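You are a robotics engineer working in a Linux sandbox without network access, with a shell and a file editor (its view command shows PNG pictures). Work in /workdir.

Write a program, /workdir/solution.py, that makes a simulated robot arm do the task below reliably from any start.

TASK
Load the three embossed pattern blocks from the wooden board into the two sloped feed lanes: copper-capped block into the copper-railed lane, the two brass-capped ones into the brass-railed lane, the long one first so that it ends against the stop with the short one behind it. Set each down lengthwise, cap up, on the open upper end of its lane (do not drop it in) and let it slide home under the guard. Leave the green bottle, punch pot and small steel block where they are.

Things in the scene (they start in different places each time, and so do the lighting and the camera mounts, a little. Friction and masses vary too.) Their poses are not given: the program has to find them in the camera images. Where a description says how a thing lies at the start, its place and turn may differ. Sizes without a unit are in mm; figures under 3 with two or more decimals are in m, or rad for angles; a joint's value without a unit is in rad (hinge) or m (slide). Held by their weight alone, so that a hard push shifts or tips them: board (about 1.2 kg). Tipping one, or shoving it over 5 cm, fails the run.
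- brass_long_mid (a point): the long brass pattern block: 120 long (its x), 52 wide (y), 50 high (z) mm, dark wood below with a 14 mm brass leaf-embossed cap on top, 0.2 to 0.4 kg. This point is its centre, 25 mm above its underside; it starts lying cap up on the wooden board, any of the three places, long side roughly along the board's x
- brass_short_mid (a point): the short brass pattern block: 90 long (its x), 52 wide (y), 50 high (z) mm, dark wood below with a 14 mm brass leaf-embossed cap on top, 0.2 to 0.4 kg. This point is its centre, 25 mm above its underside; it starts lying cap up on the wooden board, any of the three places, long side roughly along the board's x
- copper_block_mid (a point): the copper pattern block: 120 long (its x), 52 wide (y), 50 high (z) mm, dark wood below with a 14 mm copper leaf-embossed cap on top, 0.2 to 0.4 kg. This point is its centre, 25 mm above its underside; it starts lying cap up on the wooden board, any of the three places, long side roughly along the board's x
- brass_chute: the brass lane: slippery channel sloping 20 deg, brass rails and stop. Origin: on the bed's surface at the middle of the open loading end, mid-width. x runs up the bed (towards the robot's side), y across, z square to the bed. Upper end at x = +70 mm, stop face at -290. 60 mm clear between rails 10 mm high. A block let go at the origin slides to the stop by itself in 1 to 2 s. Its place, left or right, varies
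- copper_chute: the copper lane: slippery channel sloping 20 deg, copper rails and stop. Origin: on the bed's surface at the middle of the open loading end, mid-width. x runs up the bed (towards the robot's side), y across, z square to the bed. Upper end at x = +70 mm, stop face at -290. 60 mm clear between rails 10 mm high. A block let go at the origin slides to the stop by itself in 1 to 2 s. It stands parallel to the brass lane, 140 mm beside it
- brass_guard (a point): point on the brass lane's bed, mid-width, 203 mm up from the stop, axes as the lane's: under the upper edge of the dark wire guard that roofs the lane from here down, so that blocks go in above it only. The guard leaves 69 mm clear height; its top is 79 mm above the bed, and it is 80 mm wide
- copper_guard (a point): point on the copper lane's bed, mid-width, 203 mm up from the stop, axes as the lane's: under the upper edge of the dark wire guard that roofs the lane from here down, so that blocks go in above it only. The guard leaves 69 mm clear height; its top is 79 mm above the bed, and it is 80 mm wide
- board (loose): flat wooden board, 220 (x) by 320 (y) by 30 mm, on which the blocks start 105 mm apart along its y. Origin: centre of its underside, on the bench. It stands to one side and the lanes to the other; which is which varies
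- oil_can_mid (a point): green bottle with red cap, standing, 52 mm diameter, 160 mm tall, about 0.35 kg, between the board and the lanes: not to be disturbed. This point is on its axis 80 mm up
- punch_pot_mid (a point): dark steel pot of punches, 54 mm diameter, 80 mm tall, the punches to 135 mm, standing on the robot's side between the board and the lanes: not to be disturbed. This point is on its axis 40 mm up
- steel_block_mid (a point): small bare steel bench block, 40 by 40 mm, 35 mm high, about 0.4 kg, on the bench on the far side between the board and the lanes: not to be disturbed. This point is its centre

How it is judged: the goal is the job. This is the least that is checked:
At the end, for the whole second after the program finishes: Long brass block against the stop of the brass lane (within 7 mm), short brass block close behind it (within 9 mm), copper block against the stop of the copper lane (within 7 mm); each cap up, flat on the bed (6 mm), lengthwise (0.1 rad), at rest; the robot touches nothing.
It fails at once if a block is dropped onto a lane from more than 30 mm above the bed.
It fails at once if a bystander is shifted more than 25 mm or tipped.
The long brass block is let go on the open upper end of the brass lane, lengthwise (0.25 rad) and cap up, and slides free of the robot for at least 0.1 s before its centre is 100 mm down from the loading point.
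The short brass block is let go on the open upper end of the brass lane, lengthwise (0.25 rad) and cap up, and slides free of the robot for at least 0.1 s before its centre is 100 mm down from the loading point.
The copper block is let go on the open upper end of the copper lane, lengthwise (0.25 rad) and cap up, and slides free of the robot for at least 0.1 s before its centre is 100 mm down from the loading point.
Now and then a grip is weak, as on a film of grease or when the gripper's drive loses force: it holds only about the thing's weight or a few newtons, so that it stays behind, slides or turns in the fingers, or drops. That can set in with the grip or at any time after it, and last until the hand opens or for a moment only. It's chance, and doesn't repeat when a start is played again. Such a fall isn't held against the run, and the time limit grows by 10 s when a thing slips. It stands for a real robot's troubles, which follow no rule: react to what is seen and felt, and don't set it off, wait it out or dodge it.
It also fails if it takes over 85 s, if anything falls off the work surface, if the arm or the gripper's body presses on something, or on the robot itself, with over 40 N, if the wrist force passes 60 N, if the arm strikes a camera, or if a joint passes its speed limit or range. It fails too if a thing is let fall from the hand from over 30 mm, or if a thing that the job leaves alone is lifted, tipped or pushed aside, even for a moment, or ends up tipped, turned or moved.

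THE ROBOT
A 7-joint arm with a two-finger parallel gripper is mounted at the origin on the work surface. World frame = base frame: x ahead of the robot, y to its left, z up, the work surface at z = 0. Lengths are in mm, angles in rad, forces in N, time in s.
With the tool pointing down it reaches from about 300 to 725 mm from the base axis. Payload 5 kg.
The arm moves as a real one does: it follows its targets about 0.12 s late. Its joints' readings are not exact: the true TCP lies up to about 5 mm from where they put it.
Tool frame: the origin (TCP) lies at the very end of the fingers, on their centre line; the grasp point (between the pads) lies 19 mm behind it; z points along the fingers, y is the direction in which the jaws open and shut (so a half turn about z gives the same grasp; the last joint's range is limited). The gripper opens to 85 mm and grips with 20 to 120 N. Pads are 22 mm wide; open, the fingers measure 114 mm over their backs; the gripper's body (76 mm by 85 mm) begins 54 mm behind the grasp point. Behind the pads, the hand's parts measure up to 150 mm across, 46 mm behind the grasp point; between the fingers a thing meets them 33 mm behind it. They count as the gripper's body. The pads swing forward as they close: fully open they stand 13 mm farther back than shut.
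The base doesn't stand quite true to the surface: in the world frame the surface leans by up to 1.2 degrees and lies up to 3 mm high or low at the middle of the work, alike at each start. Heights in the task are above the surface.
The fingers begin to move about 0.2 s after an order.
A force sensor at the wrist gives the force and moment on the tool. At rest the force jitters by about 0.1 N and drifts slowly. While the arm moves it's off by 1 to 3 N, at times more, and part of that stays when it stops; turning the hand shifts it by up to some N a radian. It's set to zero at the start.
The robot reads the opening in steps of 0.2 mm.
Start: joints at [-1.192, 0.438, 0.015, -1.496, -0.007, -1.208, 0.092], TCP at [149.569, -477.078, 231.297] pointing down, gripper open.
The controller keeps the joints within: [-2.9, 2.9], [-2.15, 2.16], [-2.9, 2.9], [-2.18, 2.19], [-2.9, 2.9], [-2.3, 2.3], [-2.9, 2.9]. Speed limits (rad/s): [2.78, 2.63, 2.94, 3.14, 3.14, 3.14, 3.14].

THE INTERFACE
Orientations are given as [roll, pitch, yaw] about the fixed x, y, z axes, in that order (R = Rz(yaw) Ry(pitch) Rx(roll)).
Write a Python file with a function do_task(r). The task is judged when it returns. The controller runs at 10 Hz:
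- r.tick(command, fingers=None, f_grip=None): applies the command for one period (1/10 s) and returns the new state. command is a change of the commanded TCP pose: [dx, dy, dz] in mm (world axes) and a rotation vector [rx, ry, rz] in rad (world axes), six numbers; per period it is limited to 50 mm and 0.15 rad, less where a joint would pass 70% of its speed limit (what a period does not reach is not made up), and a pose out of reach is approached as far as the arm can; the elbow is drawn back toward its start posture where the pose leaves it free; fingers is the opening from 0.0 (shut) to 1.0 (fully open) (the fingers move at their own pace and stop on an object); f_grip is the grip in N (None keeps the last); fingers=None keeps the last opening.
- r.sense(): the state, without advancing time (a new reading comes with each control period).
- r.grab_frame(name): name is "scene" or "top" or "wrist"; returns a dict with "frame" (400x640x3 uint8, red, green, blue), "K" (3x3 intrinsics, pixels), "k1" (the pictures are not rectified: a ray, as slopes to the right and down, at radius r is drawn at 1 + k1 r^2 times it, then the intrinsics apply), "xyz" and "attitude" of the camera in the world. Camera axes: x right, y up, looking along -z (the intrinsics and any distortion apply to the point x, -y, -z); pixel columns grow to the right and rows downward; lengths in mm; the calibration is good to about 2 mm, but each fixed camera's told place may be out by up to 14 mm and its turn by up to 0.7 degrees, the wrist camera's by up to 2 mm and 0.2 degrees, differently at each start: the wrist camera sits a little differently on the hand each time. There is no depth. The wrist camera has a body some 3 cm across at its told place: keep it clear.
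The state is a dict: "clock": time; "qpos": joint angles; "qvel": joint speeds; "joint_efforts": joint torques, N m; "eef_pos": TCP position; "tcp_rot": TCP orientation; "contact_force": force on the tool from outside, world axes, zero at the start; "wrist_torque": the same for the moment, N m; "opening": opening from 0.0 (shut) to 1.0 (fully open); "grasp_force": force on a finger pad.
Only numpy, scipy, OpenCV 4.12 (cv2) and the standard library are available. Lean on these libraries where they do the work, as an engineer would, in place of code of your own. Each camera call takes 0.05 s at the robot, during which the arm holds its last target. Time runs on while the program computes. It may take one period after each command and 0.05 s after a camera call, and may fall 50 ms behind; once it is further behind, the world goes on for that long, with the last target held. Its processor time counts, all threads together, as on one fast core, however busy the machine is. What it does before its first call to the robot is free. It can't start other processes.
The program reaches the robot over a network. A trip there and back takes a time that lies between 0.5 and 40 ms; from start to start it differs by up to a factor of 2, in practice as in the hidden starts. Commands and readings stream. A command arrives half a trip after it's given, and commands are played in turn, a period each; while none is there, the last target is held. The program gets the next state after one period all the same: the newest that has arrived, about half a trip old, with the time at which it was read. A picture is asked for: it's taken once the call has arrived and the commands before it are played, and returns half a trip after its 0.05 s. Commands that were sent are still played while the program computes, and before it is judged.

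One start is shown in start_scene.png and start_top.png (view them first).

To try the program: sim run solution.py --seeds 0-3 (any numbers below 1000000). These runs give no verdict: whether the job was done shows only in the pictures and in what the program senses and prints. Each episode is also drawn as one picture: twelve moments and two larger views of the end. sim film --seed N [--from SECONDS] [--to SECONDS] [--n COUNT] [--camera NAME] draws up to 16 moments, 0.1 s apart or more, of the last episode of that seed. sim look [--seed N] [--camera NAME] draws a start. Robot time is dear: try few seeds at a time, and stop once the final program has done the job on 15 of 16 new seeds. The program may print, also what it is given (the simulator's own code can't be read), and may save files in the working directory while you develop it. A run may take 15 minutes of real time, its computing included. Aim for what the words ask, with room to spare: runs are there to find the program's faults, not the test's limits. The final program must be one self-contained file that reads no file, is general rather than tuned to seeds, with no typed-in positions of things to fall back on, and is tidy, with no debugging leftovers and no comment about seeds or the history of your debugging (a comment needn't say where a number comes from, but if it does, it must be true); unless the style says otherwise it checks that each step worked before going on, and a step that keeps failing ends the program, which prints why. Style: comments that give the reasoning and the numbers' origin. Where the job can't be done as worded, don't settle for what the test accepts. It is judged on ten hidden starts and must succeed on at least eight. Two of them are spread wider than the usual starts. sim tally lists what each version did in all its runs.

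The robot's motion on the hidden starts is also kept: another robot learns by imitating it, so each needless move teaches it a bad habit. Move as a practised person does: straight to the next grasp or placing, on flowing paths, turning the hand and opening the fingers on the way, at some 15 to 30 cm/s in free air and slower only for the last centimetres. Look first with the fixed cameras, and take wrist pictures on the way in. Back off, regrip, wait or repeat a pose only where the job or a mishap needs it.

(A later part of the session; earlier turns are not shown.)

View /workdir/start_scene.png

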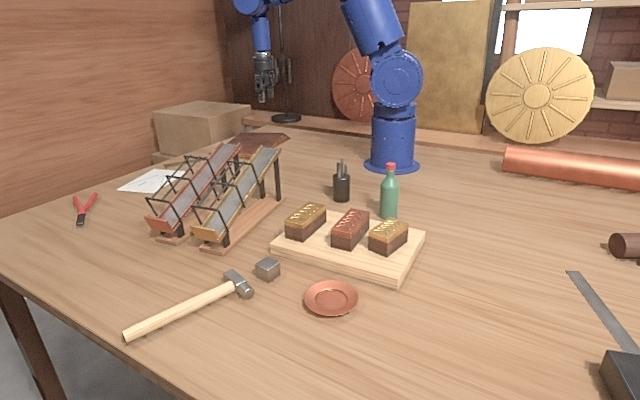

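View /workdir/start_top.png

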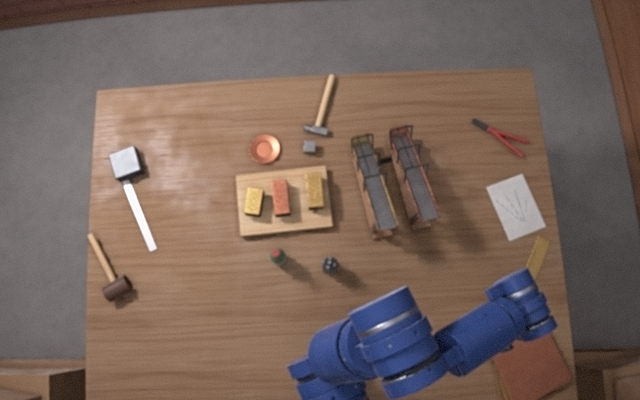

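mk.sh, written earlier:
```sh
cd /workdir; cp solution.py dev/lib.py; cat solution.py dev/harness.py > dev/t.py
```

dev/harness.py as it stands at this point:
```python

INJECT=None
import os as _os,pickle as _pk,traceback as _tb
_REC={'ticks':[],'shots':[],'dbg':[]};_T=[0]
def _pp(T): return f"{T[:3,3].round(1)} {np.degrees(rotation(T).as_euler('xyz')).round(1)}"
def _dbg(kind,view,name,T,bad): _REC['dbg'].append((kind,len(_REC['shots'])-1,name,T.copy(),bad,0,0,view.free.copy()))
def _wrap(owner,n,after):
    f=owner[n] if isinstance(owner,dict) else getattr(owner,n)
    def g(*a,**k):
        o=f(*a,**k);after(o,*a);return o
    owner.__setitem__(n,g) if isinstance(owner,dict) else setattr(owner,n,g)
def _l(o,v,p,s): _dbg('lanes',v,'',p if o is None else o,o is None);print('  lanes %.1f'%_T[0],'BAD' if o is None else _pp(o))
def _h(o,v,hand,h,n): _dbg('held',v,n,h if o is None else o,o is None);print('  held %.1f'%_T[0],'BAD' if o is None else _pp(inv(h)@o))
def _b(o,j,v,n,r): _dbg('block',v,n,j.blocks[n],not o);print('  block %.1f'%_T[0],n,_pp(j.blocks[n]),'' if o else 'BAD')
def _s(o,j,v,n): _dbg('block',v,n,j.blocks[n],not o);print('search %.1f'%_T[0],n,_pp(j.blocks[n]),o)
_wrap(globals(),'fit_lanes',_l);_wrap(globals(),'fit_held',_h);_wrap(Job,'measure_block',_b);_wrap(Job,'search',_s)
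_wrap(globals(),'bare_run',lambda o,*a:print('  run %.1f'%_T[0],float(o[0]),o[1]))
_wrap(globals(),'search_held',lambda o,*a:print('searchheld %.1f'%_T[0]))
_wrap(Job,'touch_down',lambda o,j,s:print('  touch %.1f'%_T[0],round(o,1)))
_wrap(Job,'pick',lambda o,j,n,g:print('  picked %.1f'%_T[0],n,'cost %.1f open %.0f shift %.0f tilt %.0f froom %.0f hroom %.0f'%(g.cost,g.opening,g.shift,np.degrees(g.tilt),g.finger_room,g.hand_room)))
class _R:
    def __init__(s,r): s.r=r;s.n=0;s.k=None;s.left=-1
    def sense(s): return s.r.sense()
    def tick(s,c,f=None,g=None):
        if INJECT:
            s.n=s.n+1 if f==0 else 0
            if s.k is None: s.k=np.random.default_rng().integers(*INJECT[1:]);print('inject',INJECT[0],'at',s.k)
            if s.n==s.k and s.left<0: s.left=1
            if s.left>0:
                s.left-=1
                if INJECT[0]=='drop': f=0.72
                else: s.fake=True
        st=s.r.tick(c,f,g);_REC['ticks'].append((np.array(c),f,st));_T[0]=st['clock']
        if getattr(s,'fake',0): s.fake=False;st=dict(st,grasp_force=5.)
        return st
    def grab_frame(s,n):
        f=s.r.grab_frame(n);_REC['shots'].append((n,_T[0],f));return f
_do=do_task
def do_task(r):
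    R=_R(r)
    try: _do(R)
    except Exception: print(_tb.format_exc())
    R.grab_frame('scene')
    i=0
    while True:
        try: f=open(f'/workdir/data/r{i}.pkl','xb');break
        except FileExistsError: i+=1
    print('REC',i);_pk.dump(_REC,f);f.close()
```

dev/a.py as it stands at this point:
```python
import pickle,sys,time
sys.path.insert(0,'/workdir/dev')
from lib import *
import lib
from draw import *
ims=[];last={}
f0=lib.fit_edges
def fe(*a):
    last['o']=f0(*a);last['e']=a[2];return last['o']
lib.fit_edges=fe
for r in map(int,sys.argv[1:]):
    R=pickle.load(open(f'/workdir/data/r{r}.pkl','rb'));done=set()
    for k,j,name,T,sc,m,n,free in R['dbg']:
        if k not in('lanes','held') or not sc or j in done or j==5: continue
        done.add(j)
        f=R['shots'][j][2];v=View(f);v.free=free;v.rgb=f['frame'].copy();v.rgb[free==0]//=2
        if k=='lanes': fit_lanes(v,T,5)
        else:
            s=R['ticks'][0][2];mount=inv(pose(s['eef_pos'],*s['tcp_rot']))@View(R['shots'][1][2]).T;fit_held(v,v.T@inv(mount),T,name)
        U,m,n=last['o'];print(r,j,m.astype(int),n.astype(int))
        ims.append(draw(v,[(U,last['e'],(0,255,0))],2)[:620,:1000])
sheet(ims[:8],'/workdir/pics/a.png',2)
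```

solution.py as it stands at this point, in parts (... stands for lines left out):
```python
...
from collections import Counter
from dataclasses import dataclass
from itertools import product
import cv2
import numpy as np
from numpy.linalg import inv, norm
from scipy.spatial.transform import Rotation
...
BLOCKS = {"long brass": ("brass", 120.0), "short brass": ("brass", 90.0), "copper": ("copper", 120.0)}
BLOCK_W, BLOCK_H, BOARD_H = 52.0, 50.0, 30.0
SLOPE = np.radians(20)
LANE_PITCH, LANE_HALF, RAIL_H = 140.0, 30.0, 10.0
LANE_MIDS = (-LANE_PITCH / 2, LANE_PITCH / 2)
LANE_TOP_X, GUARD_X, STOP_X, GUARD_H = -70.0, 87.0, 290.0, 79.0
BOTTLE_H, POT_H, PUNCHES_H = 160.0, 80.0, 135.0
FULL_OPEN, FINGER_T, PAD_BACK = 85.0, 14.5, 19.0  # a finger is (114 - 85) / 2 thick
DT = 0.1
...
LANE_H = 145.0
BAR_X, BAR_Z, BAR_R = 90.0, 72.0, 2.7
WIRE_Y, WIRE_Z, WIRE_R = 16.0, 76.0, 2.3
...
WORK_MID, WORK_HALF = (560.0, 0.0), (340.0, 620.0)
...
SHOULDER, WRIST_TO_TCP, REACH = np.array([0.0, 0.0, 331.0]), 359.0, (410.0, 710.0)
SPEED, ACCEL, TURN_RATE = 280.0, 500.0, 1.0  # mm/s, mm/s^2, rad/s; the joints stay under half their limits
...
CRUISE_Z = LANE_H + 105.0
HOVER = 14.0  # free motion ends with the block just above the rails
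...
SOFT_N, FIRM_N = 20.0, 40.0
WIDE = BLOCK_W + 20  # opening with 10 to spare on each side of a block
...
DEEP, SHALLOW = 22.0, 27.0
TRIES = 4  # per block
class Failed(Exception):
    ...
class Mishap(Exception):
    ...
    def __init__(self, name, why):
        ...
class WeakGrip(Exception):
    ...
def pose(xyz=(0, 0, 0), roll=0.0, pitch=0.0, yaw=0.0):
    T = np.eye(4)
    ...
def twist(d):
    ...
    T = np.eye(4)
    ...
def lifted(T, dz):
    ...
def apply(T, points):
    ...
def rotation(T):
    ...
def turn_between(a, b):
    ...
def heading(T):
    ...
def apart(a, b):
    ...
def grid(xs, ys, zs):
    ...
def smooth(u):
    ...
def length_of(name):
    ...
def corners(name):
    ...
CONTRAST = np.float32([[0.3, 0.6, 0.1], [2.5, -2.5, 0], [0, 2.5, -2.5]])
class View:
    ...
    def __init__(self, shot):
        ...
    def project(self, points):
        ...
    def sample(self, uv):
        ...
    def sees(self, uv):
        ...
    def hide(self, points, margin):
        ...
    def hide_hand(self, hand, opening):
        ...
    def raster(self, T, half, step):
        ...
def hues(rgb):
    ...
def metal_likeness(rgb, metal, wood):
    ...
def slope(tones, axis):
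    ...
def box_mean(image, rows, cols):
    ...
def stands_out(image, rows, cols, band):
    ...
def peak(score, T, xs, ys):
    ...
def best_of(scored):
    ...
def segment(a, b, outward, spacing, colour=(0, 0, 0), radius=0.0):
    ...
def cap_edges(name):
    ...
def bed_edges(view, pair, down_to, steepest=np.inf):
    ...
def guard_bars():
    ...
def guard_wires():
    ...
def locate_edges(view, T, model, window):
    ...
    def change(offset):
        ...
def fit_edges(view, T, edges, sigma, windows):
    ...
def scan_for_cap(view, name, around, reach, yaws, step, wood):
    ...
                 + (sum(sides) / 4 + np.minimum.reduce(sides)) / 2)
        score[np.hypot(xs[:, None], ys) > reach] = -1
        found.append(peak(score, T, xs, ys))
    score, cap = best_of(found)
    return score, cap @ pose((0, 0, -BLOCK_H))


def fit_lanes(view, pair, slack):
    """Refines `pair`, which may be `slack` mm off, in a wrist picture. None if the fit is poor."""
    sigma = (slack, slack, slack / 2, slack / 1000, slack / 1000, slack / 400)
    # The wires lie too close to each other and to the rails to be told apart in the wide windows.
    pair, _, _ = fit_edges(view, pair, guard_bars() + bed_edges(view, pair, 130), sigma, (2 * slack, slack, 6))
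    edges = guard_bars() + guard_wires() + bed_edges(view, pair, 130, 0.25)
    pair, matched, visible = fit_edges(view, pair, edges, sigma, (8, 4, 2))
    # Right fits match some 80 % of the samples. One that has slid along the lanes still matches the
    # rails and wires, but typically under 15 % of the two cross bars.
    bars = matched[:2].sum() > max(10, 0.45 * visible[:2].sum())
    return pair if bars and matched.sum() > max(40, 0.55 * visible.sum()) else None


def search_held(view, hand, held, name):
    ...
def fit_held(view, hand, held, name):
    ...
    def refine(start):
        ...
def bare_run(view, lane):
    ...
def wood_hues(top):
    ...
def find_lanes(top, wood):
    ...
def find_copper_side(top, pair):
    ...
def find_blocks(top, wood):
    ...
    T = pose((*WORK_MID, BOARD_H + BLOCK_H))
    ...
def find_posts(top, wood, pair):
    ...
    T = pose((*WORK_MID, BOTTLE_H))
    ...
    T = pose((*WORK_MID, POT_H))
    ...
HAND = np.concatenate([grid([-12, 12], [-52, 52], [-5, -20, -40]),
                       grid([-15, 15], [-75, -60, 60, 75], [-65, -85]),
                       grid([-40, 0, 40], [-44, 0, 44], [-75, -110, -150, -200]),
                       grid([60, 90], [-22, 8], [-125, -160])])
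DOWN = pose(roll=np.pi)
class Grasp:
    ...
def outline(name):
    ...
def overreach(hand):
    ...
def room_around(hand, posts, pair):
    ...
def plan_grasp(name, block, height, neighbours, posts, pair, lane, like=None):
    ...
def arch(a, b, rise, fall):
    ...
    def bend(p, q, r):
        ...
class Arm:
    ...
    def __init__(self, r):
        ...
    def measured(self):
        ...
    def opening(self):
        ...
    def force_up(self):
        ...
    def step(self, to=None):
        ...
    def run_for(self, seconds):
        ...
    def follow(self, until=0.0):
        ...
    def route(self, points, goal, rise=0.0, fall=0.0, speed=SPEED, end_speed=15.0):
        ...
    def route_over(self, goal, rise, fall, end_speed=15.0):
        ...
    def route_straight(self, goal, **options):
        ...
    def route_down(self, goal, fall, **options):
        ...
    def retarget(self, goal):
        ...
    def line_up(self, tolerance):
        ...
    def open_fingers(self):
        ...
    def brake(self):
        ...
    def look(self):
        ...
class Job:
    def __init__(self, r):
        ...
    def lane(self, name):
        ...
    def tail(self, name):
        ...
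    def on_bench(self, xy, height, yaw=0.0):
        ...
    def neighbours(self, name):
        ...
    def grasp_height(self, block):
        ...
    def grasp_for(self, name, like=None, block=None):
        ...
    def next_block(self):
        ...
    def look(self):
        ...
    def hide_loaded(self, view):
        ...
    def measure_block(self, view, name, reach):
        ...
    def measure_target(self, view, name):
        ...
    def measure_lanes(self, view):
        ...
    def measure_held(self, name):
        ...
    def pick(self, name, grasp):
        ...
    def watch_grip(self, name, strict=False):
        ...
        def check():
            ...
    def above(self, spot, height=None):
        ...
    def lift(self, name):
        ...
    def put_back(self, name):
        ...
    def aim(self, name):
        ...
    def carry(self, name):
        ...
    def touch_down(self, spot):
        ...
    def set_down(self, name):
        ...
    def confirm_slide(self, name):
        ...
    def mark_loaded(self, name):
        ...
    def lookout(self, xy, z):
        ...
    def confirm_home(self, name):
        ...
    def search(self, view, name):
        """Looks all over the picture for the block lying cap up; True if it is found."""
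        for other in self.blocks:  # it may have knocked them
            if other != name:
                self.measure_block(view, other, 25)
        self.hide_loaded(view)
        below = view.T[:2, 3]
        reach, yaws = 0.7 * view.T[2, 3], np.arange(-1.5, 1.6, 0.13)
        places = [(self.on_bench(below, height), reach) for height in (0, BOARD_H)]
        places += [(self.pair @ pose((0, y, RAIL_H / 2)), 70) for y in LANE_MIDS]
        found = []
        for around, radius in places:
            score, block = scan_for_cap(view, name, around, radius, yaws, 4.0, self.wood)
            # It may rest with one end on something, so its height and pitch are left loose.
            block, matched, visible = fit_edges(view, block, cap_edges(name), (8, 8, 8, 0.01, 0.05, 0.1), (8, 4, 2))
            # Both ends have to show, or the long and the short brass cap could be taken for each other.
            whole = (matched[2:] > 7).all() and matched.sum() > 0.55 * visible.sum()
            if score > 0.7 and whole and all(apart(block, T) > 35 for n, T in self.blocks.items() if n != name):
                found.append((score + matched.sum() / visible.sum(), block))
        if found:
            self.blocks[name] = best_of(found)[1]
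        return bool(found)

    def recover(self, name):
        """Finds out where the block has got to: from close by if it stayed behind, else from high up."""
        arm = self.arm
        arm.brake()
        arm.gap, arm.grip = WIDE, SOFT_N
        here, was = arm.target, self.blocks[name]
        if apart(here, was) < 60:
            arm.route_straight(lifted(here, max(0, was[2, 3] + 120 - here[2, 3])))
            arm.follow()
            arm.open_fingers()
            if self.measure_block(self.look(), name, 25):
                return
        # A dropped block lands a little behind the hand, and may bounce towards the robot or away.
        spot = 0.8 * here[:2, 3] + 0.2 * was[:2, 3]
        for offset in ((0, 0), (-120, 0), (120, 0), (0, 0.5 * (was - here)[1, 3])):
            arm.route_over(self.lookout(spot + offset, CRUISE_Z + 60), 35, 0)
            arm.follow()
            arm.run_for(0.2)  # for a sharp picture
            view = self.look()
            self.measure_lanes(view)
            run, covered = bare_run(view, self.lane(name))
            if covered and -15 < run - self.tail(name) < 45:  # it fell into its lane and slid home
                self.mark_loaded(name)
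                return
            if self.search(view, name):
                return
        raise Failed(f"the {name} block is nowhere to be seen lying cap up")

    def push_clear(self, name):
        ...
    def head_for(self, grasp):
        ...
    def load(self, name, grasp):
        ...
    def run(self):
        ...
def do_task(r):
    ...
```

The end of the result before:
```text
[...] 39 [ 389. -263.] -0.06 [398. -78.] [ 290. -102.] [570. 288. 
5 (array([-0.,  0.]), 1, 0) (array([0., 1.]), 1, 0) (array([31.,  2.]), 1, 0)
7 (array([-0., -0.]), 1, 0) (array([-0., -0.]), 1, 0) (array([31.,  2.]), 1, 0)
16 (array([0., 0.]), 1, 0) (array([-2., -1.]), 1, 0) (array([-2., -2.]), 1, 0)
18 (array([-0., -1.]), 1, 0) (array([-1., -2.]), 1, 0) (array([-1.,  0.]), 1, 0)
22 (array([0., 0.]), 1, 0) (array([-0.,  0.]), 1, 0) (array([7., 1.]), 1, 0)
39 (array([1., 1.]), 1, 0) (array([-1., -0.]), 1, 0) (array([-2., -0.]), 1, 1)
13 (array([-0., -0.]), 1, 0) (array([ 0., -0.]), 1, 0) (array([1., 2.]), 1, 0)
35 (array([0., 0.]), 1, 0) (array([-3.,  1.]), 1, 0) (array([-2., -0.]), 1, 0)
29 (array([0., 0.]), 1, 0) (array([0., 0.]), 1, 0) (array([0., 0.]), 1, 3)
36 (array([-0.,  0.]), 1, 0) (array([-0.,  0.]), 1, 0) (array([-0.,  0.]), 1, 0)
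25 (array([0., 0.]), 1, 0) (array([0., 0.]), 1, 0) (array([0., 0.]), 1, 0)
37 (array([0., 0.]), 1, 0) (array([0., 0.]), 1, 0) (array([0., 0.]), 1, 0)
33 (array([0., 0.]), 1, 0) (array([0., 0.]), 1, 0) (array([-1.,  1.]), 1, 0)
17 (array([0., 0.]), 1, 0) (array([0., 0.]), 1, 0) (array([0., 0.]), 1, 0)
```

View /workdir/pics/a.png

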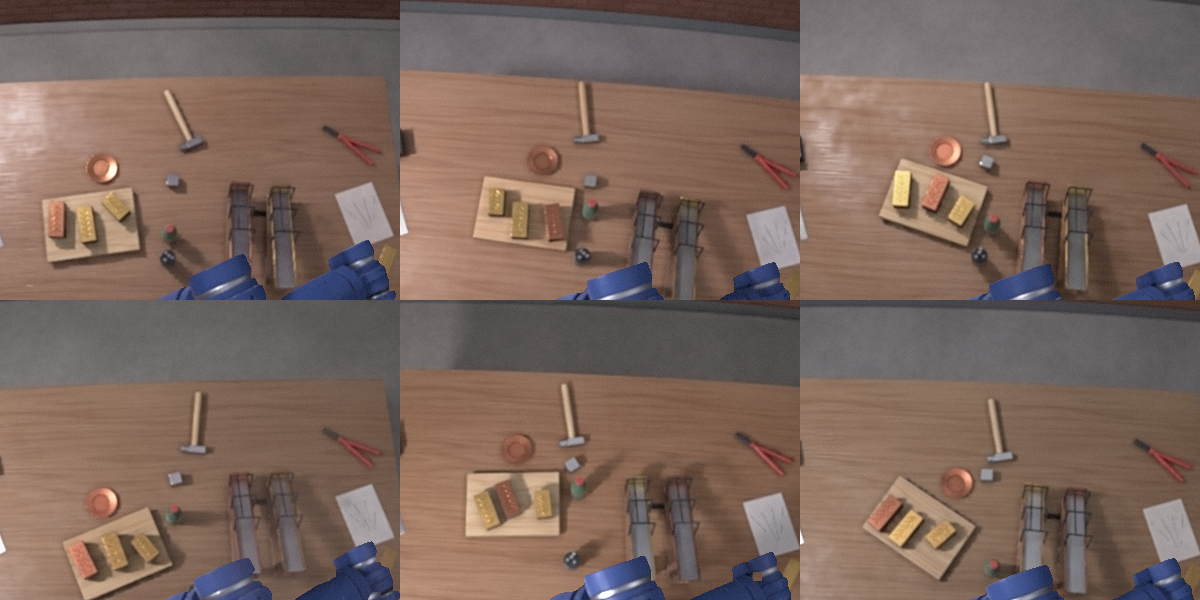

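```bash
cd /workdir && sh dev/mk.sh && sed 's/^INJECT=None/INJECT=("drop",13,15)/' dev/t.py > dev/ti.py && sim run dev/ti.py --seeds 17,22,7,5 > dev/o1.txt; grep -vE '^ +(block|held|run).*[^D]$|lanes.*BAD' dev/o1.txt; sim tally | tail -2
```

```text
seed 17: stopped at 18.80 s: the force at the wrist passed 60 N (18.8 s, 0.14 s of it while the program computed)
  peaks (forces smoothed over 0.04 s; joint_speed as a share of its limit): {'wrist_N': 62.04, 'joint_speed': 0.25}
  printed:
    inject drop at 13
      picked 3.8 long brass cost 0.3 open 72 shift 0 tilt 10 froom 49 hroom 208
    long brass block: slipped out of the fingers
      picked 9.8 short brass cost 0.6 open 72 shift 0 tilt 10 froom 160 hroom 304
      lanes 12.8 [533.5 304.1 148.4] [ 0.8 19.7 -2. ]
      lanes 13.7 [533.8 304.2 147.9] [ 1.  19.7 -2.1]
      touch 15.3 -1.6
seed 22: stopped at 12.53 s: the force at the wrist passed 60 N (12.53 s, 0.33 s of it while the program computed)
  peaks (forces smoothed over 0.04 s; joint_speed as a share of its limit): {'wrist_N': 70.63, 'joint_speed': 0.29}
  printed:
    inject drop at 14
      picked 5.2 copper cost 1.4 open 68 shift 0 tilt 10 froom 12 hroom 137
    searchheld 6.2
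    copper block: slipped out of the fingers
      lanes 8.3 [ 404.6 -290.4  137.3] [ 1.1 19.6  4. ]
      block 8.3 long brass [549.8 298.3  30.4] [ 0.8 -0.8 25.8] BAD
      block 8.3 short brass [580.1 109.2  25.9] [ 1.  -0.5  9.2] BAD
    search 8.3 copper [591.4 228.8  27.6] [ 0.8 -0.8 25.1] False
      lanes 9.9 [ 404.  -289.2  137.3] [ 1.2 19.7  3.9]
      block 9.9 long brass [549.8 298.3  30.4] [ 0.8 -0.8 25.8] BAD
      block 9.9 short brass [580.1 109.2  25.9] [ 1.  -0.5  9.2] BAD
    search 9.9 copper [523.4 202.9  40. ] [ 1.2  0.9 -6.2] True
      block 11.5 copper [523.4 202.9  40. ] [ 1.2  0.9 -6.2] BAD
seed 7: ran (38.38 s, 0.25 s of it while the program computed)
  peaks (forces smoothed over 0.04 s; joint_speed as a share of its limit): {'wrist_N': 23.9, 'joint_speed': 0.28}
  printed:
    inject drop at 13
      picked 5.0 long brass cost 0.3 open 70 shift 0 tilt 10 froom 16 hroom 135
    long brass block: slipped out of the fingers
      lanes 8.0 [ 373.2 -274.2  140.6] [ 1.  19.9 -5.2]
    search 8.0 long brass [490.7 128.4  28.9] [ 0.6 -1.4 34.2] True
      picked 10.7 copper cost 9.9 open 66 shift 36 tilt 10 froom 8 hroom 22
      lanes 13.4 [ 371.9 -278.3  140.2] [ 1.2 19.6 -4.7]
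      touch 15.5 -5.1
      picked 19.4 long brass cost 1.4 open 72 shift 0 tilt 10 froom 160 hroom 56
      lanes 22.6 [ 370.4 -279.1  139.8] [ 0.9 19.4 -4.8]
      touch 24.5 -2.5
      picked 29.6 short brass cost 0.2 open 72 shift 0 tilt 10 froom 160 hroom 227
      lanes 33.4 [ 370.4 -279.3  140.2] [ 0.7 19.4 -4.9]
      touch 35.2 -2.9
    All three blocks are loaded.
    REC 36
seed 5: ran (15.52 s, 0.47 s of it while the program computed)
  peaks (forces smoothed over 0.04 s; joint_speed as a share of its limit): {'wrist_N': 4.23, 'joint_speed': 0.22}
  printed:
    inject drop at 14
      picked 5.6 copper cost 0.2 open 72 shift 0 tilt 10 froom 28 hroom 283
    copper block: slipped out of the fingers
    search 8.7 copper [548.4 388.3  30.6] [0. 0. 0.] False
    search 10.3 copper [548.4 388.3  30.6] [0. 0. 0.] False
    search 12.3 copper [548.4 388.3  30.6] [0. 0. 0.] False
    search 14.1 copper [548.4 388.3  30.6] [0. 0. 0.] False
    Stopped: the copper block is nowhere to be seen lying cap up.
    REC 35
seed 5 drawn, picture: /workdir/pics/film_81_5.png
seed 7 drawn, picture: /workdir/pics/film_81_7.png
seed 17 drawn, picture: /workdir/pics/film_81_17.png
seed 22 drawn, picture: /workdir/pics/film_81_22.png
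4 run
version 12, dev/ti.py: 4 runs, on seeds 5,7,17,22; peak wrist force 71 N, highest fall 133 mm, largest shift of a thing to be left alone 0 mm
The program as it stands hasn't run.
```

```bash
cd /workdir && grep -A32 'seed 17: st' dev/o1.txt | head -34; sim film --seed 17 --from 4.6 --to 18.8 --n 16 --camera wrist; sim film --seed 22 --from 6.2 --to 12.5 --n 12 --camera wrist
```

View /workdir/pics/film_81_17.png

View /workdir/pics/film_81_22.png

View /workdir/pics/film_81_5.png

```text
seed 17: stopped at 18.80 s: the force at the wrist passed 60 N (18.8 s, 0.14 s of it while the program computed)
  peaks (forces smoothed over 0.04 s; joint_speed as a share of its limit): {'wrist_N': 62.04, 'joint_speed': 0.25}
  printed:
    inject drop at 13
      block 2.1 long brass [ 490.2 -312.2   26.3] [-0.  0.  5.] 
      block 2.2 copper [ 512.2 -191.6   30.6] [ -0.   -0.  -10.1] 
      block 2.2 short brass [ 444.4 -419.4   24.5] [  0.    0.  -20.5] 
      block 2.6 long brass [ 488.7 -312.1   23.9] [-0.   0.   4.9] 
      picked 3.8 long brass cost 0.3 open 72 shift 0 tilt 10 froom 49 hroom 208
      held 4.7 [0.7 0.4 0.7] [-0.  -0.2  0.1]
    long brass block: slipped out of the fingers
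      lanes 6.7 BAD
      lanes 6.7 BAD
      lanes 6.7 BAD
      lanes 6.7 BAD
      lanes 6.7 BAD
      run 6.7 188.0 True
      block 8.1 short brass [ 443.5 -419.7   21.6] [  0.   -0.  -20.3] 
      block 8.2 copper [ 513.3 -186.9   25.7] [-0.  -0.  -5.5] 
      block 8.7 short brass [ 442.2 -418.9   21.3] [  0.    0.  -20.3] 
      picked 9.8 short brass cost 0.6 open 72 shift 0 tilt 10 froom 160 hroom 304
      held 10.8 [0.3 0.4 1.3] [-0.   0.3 -0.2]
      held 12.8 [ 0.  -0.4 -3. ] [0.  0.5 0. ]
      lanes 12.8 [533.5 304.1 148.4] [ 0.8 19.7 -2. ]
      held 13.7 [ 0.1  0.  -0.9] [ 0.  -0.1 -0.3]
      lanes 13.7 [533.8 304.2 147.9] [ 1.  19.7 -2.1]
      touch 15.3 -1.6
      run 16.7 172.0 False
      block 17.7 copper [ 513.3 -186.3   24.3] [ 0.8 -0.2 -6.1] 
      block 18.3 copper [ 512.4 -187.1   27.4] [ 0.8 -0.2 -5.5] 
seed 22: stopped at 12.53 s: the force at the wrist passed 60 N (12.53 s, 0.33 s of it while the program computed)
  peaks (forces smoothed over 0.04 s; joint_speed as a share of its limit): {'wrist_N': 70.63, 'joint_speed': 0.29}
  printed:
picture: /workdir/pics/part_0_17.png
picture: /workdir/pics/part_1_22.png
```

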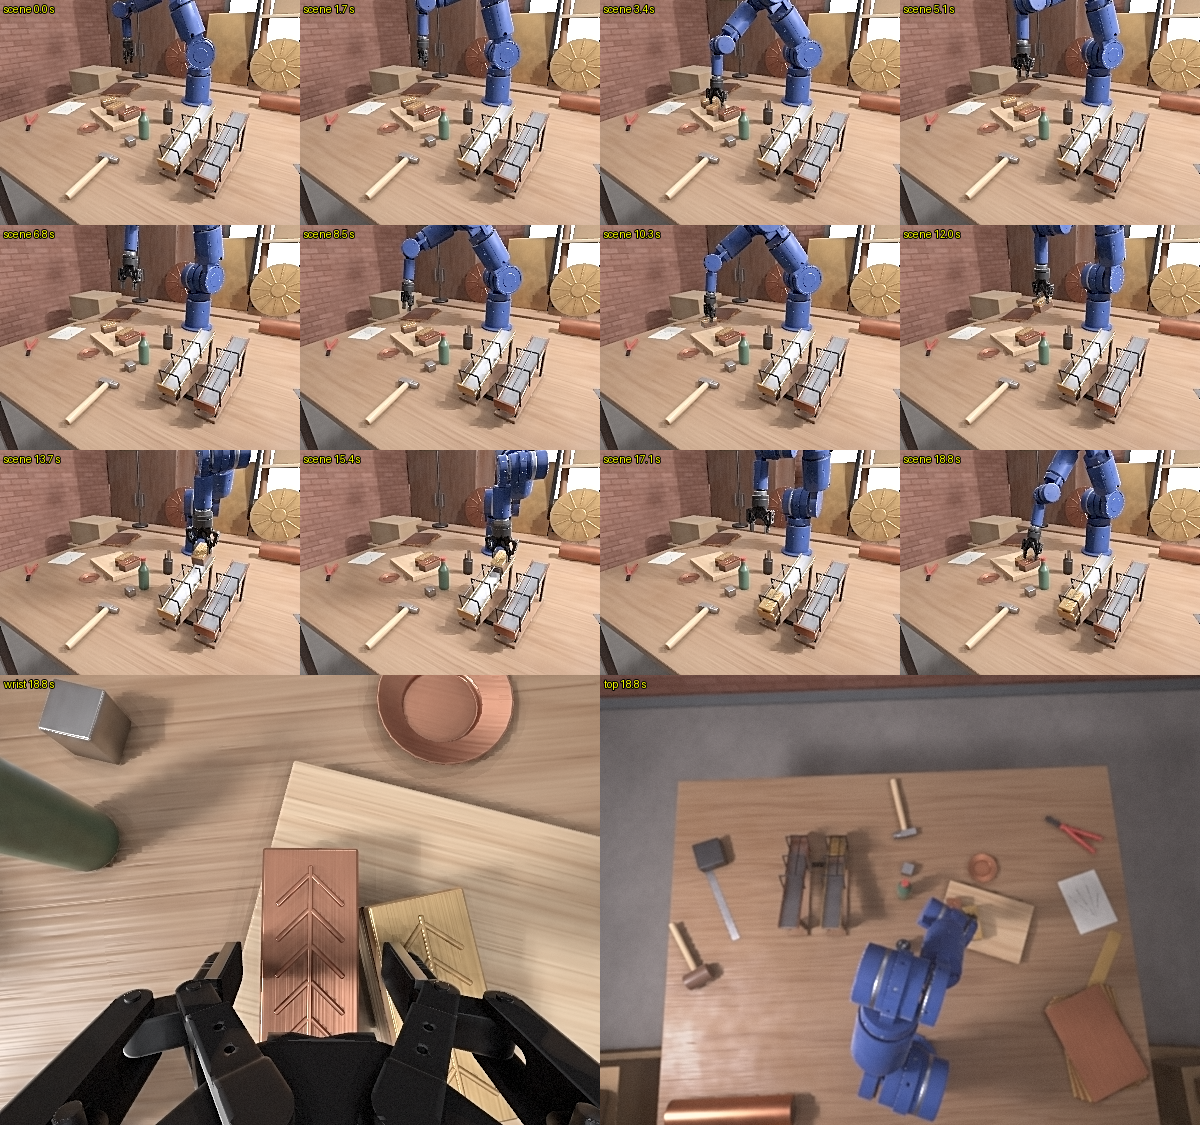

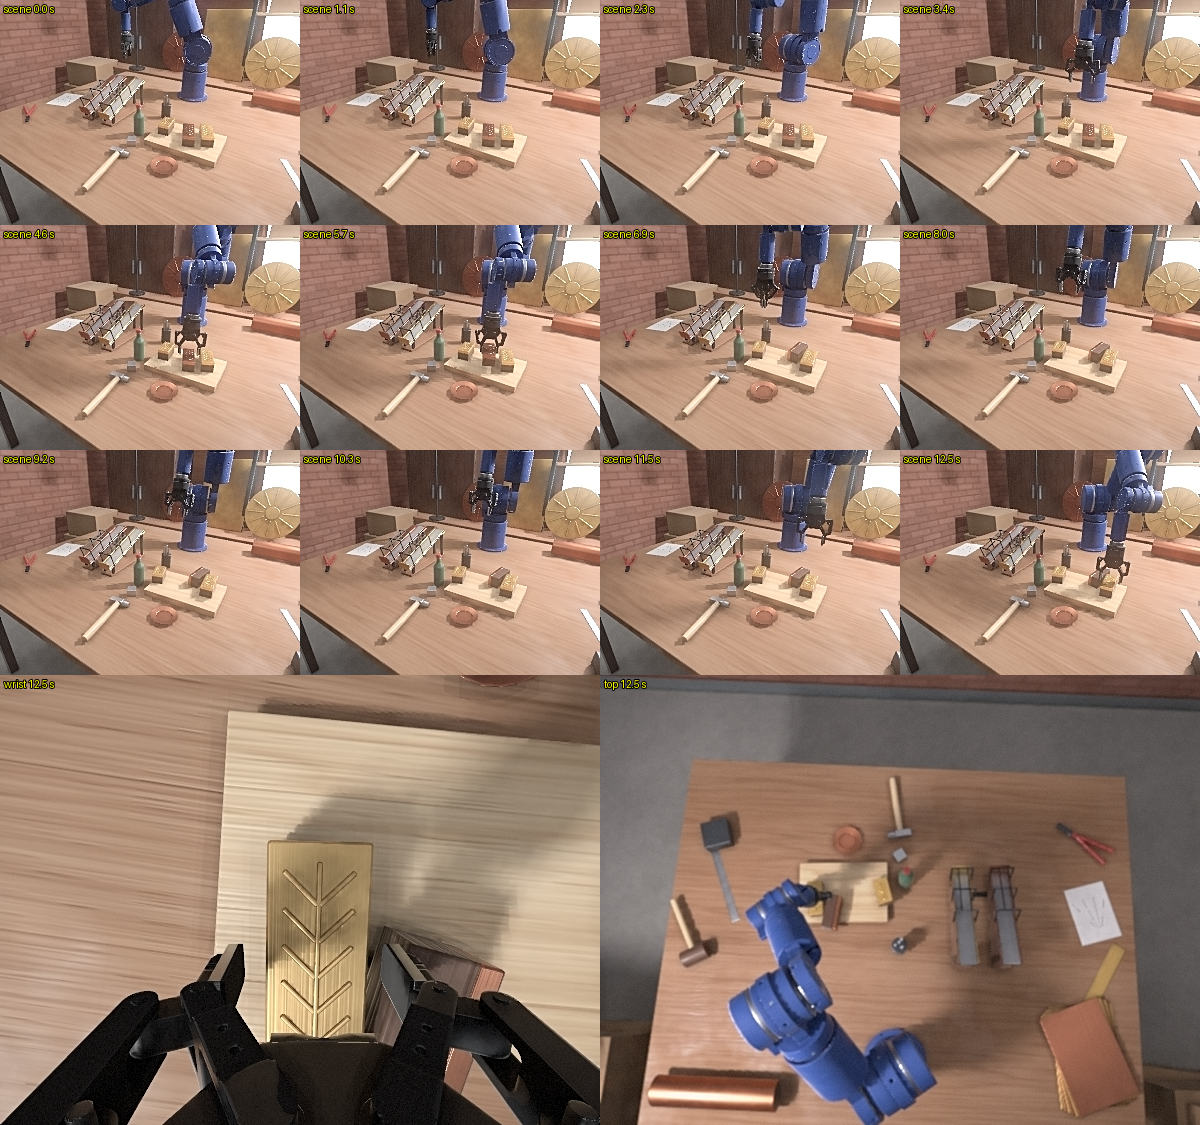

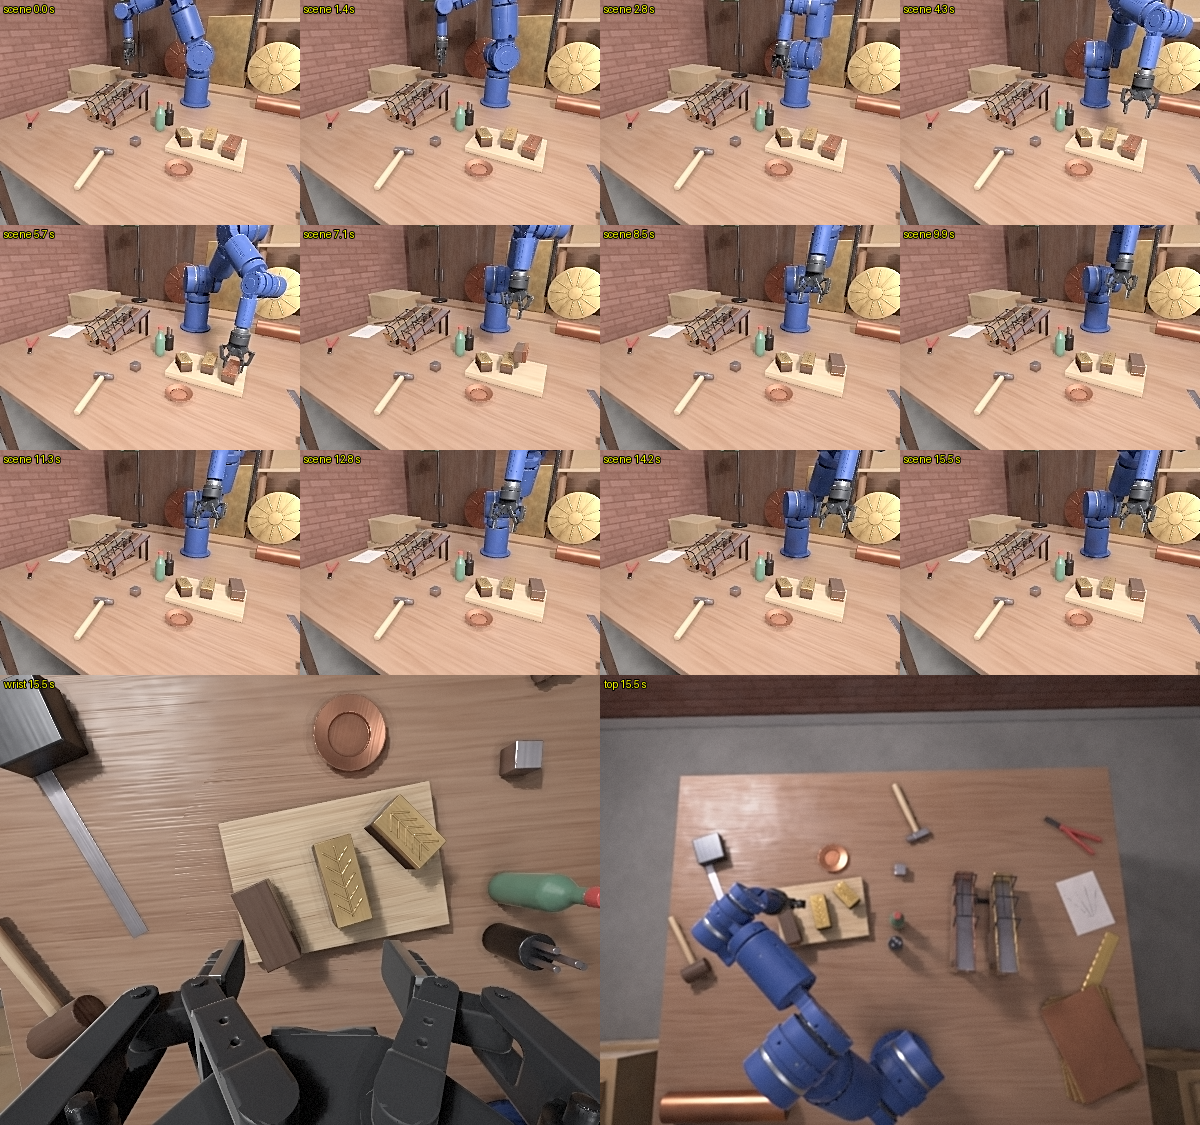

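```bash
cd /workdir && cat > dev/captest.py <<'E'
import pickle,sys,glob
exec(open('/workdir/solution.py').read())
np.set_printoptions(precision=2,suppress=True,linewidth=200);A={'copper':[],'brass':[]}
def stats(v,T,name,w):
    uv=v.project(apply(T,grid(np.linspace(-.4,.4,15)*length_of(name),[-18,-6,6,18],[50]))).reshape(15,4,2)
    rgb=v.sample(uv);ok=v.sees(uv).all(1)
    if ok.sum()<5: return None
    rgb=np.median(rgb[ok],0);r,y=hues(rgb)
    return np.r_[rgb[:,0].min(),rgb[:,0].min()/rgb[:,0].max(),(r-w[0]).min(),(y-w[1]).min()]
for r in range(20,37):
    R=pickle.load(open(f'/workdir/data/r{r}.pkl','rb'));w=wood_hues(View(R['shots'][0][2]))
    for k,j,name,T,bad,m,n,free in R['dbg']:
        if k!='block' or bad is not False: continue
        v=View(R['shots'][j][2]);v.free=free;s=stats(v,T,name,w)
        if s is not None: A[BLOCKS[name][0]].append(s)
for k,a in A.items(): print(k,len(a));print(np.percentile(a,[0,2,10,50,100],axis=0))
R=pickle.load(open('/workdir/data/r35.pkl','rb'));w=wood_hues(View(R['shots'][0][2]))
for k,j,name,T,bad,m,n,free in R['dbg']:
    if k=='block' and name=='copper' and bad:
        v=View(R['shots'][j][2]);v.free=free
        sc,B=scan_for_cap(v,name,T,60,np.arange(-1,1,.1),3.,w);print(j,round(sc,2),B[:3,3],stats(v,B,name,w))
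E
python3 dev/captest.py
```

View /workdir/pics/part_1_22.png

```text
copper 53
[[ 0.98  0.85 -0.14 -0.07]
 [ 0.99  0.85 -0.11 -0.06]
 [ 1.08  0.88  0.06 -0.05]
 [ 1.35  0.93  0.11 -0.01]
 [ 1.91  0.99  0.15  0.05]]
brass 119
[[ 0.95  0.72 -0.27 -0.05]
 [ 1.08  0.74 -0.23  0.06]
 [ 1.15  0.88 -0.14  0.09]
 [ 1.33  0.92 -0.08  0.12]
 [ 1.93  1.   -0.01  0.18]]
5 0.35 [568.56 341.87  30.64] [ 1.58  0.97 -0.14 -0.  ]
6 0.36 [553.86 338.88  30.64] [ 1.58  0.97 -0.15 -0.02]
7 0.26 [588.53 374.99  30.64] [ 1.53  0.95 -0.14  0.  ]
8 0.33 [569.5  343.68  30.64] [ 1.49  0.95 -0.14  0.  ]
```

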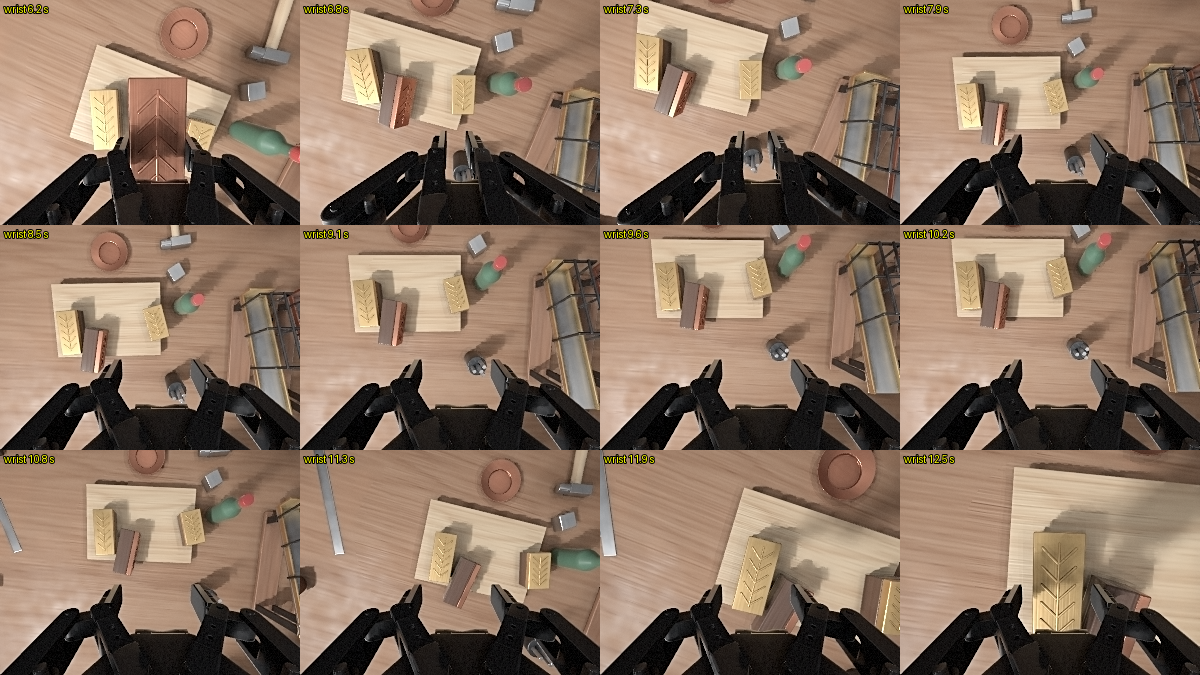

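```bash
cd /workdir && python3 - <<'E'
s=open('solution.py').read()
def rep(a,b):
    global s
    assert s.count(a)==1,a
    s=s.replace(a,b)
rep('''def fit_lanes(view''','''def shows_cap(view, block, name):
    """Whether the upper face is metal right across; a block on its side or back shows dark wood."""
    points = grid(np.linspace(-0.4, 0.4, 15) * length_of(name), [-18, -6, 6, 18], [BLOCK_H])
    strips = np.median(view.sample(view.project(apply(block, points)).reshape(15, 4, 2))[..., 0], axis=0)
    # In red, the darkest strip of a cap measured at least 0.95, and 0.72 of the brightest.
    return strips.min() > max(0.8, 0.65 * strips.max())


def fit_lanes(view''')
rep('''        for other in self.blocks:  # it may have knocked them
            if other != name:
                self.measure_block(view, other, 25)
        self.hide_loaded(view)
''','')
rep('''            if score > 0.7 and whole and all(apart(block, T) > 35 for n, T in self.blocks.items() if n != name):
''','''            unclaimed = all(apart(block, T) > 35 for n, T in self.blocks.items() if n != name)
            if score > 0.7 and whole and unclaimed and shows_cap(view, block, name):
''')
rep('''            self.measure_lanes(view)
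            run, covered = bare_run(view, self.lane(name))
            if covered and -15 < run - self.tail(name) < 45:  # it fell into its lane and slid home
                self.mark_loaded(name)
                return
''','''            if self.measure_lanes(view):
                run, covered = bare_run(view, self.lane(name))
                if covered and -15 < run - self.tail(name) < 45:  # it fell into its lane and slid home
                    self.mark_loaded(name)
                    return
            for other in self.blocks:  # it may have knocked them
                if other != name and not self.measure_block(view, other, 25):
                    self.search(view, other)
''')
open('solution.py','w').write(s)
E
sh dev/mk.sh && sed 's/^INJECT=None/INJECT=("drop",13,14)/' dev/t.py > dev/ti.py && sim run dev/ti.py --seeds 17,22,26 > dev/o1.txt; grep -vE '^ +(block|held|run).*[^D]$|lanes.*BAD' dev/o1.txt; sim tally | tail -2
```

```text
seed 17: ran (15.19 s, 0.36 s of it while the program computed)
  peaks (forces smoothed over 0.04 s; joint_speed as a share of its limit): {'wrist_N': 20.33, 'joint_speed': 0.27}
  printed:
    inject drop at 13
      picked 3.7 long brass cost 0.3 open 72 shift 0 tilt 10 froom 49 hroom 208
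    long brass block: slipped out of the fingers
    search 6.7 long brass [ 483.5 -249.8   24.8] [-0.  -1.6  4.8] True
      picked 9.5 long brass cost 16.1 open 63 shift -36 tilt 10 froom 3 hroom 147
    Stopped: the wrist camera cannot make out the lanes.
    REC 37
seed 22: ran (39.04 s, 0.33 s of it while the program computed)
  peaks (forces smoothed over 0.04 s; joint_speed as a share of its limit): {'wrist_N': 16.91, 'joint_speed': 0.3}
  printed:
    inject drop at 13
      picked 5.3 copper cost 1.4 open 68 shift 0 tilt 10 froom 12 hroom 137
    copper block: slipped out of the fingers
      lanes 8.2 [ 403.8 -290.8  136.6] [ 0.8 19.7  3.7]
    search 8.2 copper [559.4 166.2  29.4] [ 0.5 -0.5 27.5] True
      picked 11.2 long brass cost 0.8 open 72 shift 0 tilt 10 froom 55 hroom 216
      lanes 14.7 [ 401.7 -292.3  139.4] [ 1.  19.5  4. ]
      touch 16.7 -3.6
      picked 20.8 copper cost 18.7 open 63 shift 36 tilt 10 froom 2 hroom 97
      lanes 24.3 [ 399.8 -293.9  139.5] [ 0.8 19.4  4.1]
      touch 26.5 -5.1
      picked 30.9 short brass cost 0.3 open 72 shift 0 tilt 10 froom 160 hroom 33
      lanes 33.7 [ 402.  -292.3  138.9] [ 0.8 19.2  3.9]
      touch 35.8 -2.9
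    All three blocks are loaded.
    REC 39
seed 26: ran (13.77 s, 0.68 s of it while the program computed)
  peaks (forces smoothed over 0.04 s; joint_speed as a share of its limit): {'wrist_N': 6.02, 'joint_speed': 0.24}
  printed:
    inject drop at 13
      picked 4.0 long brass cost 0.2 open 68 shift 0 tilt 10 froom 12 hroom 118
    long brass block: slipped out of the fingers
      lanes 7.0 [513.7 142.4 146. ] [ 1.  19.6  4.9]
    search 7.0 long brass [ 563.8 -213.7   24.8] [ 1.  -0.3  1. ] False
      lanes 8.7 [512.9 143.9 145.2] [ 1.3 19.9  5.2]
    search 8.7 long brass [ 563.8 -213.7   24.8] [ 1.  -0.3  1. ] False
      lanes 10.6 [513.  142.8 144.3] [ 1.4 19.6  5.2]
      block 10.6 short brass [ 517.5 -325.2   32.2] [ 0.6 -0.9 39.7] BAD
    search 10.6 short brass [ 517.5 -325.2   32.2] [ 0.6 -0.9 39.7] False
    search 10.6 long brass [ 563.8 -213.7   24.8] [ 1.  -0.3  1. ] False
      lanes 12.3 [513.5 141.9 146. ] [ 1.2 19.6  5.1]
    search 12.3 long brass [ 563.8 -213.7   24.8] [ 1.  -0.3  1. ] False
    Stopped: the long brass block is nowhere to be seen lying cap up.
    REC 38
seed 17 drawn, picture: /workdir/pics/film_84_17.png
seed 22 drawn, picture: /workdir/pics/film_84_22.png
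seed 26 drawn, picture: /workdir/pics/film_84_26.png
3 run
version 13, dev/ti.py: 3 runs, on seeds 17,22,26; peak wrist force 20 N, highest fall 137 mm, largest shift of a thing to be left alone 0 mm
The program as it stands hasn't run.
```

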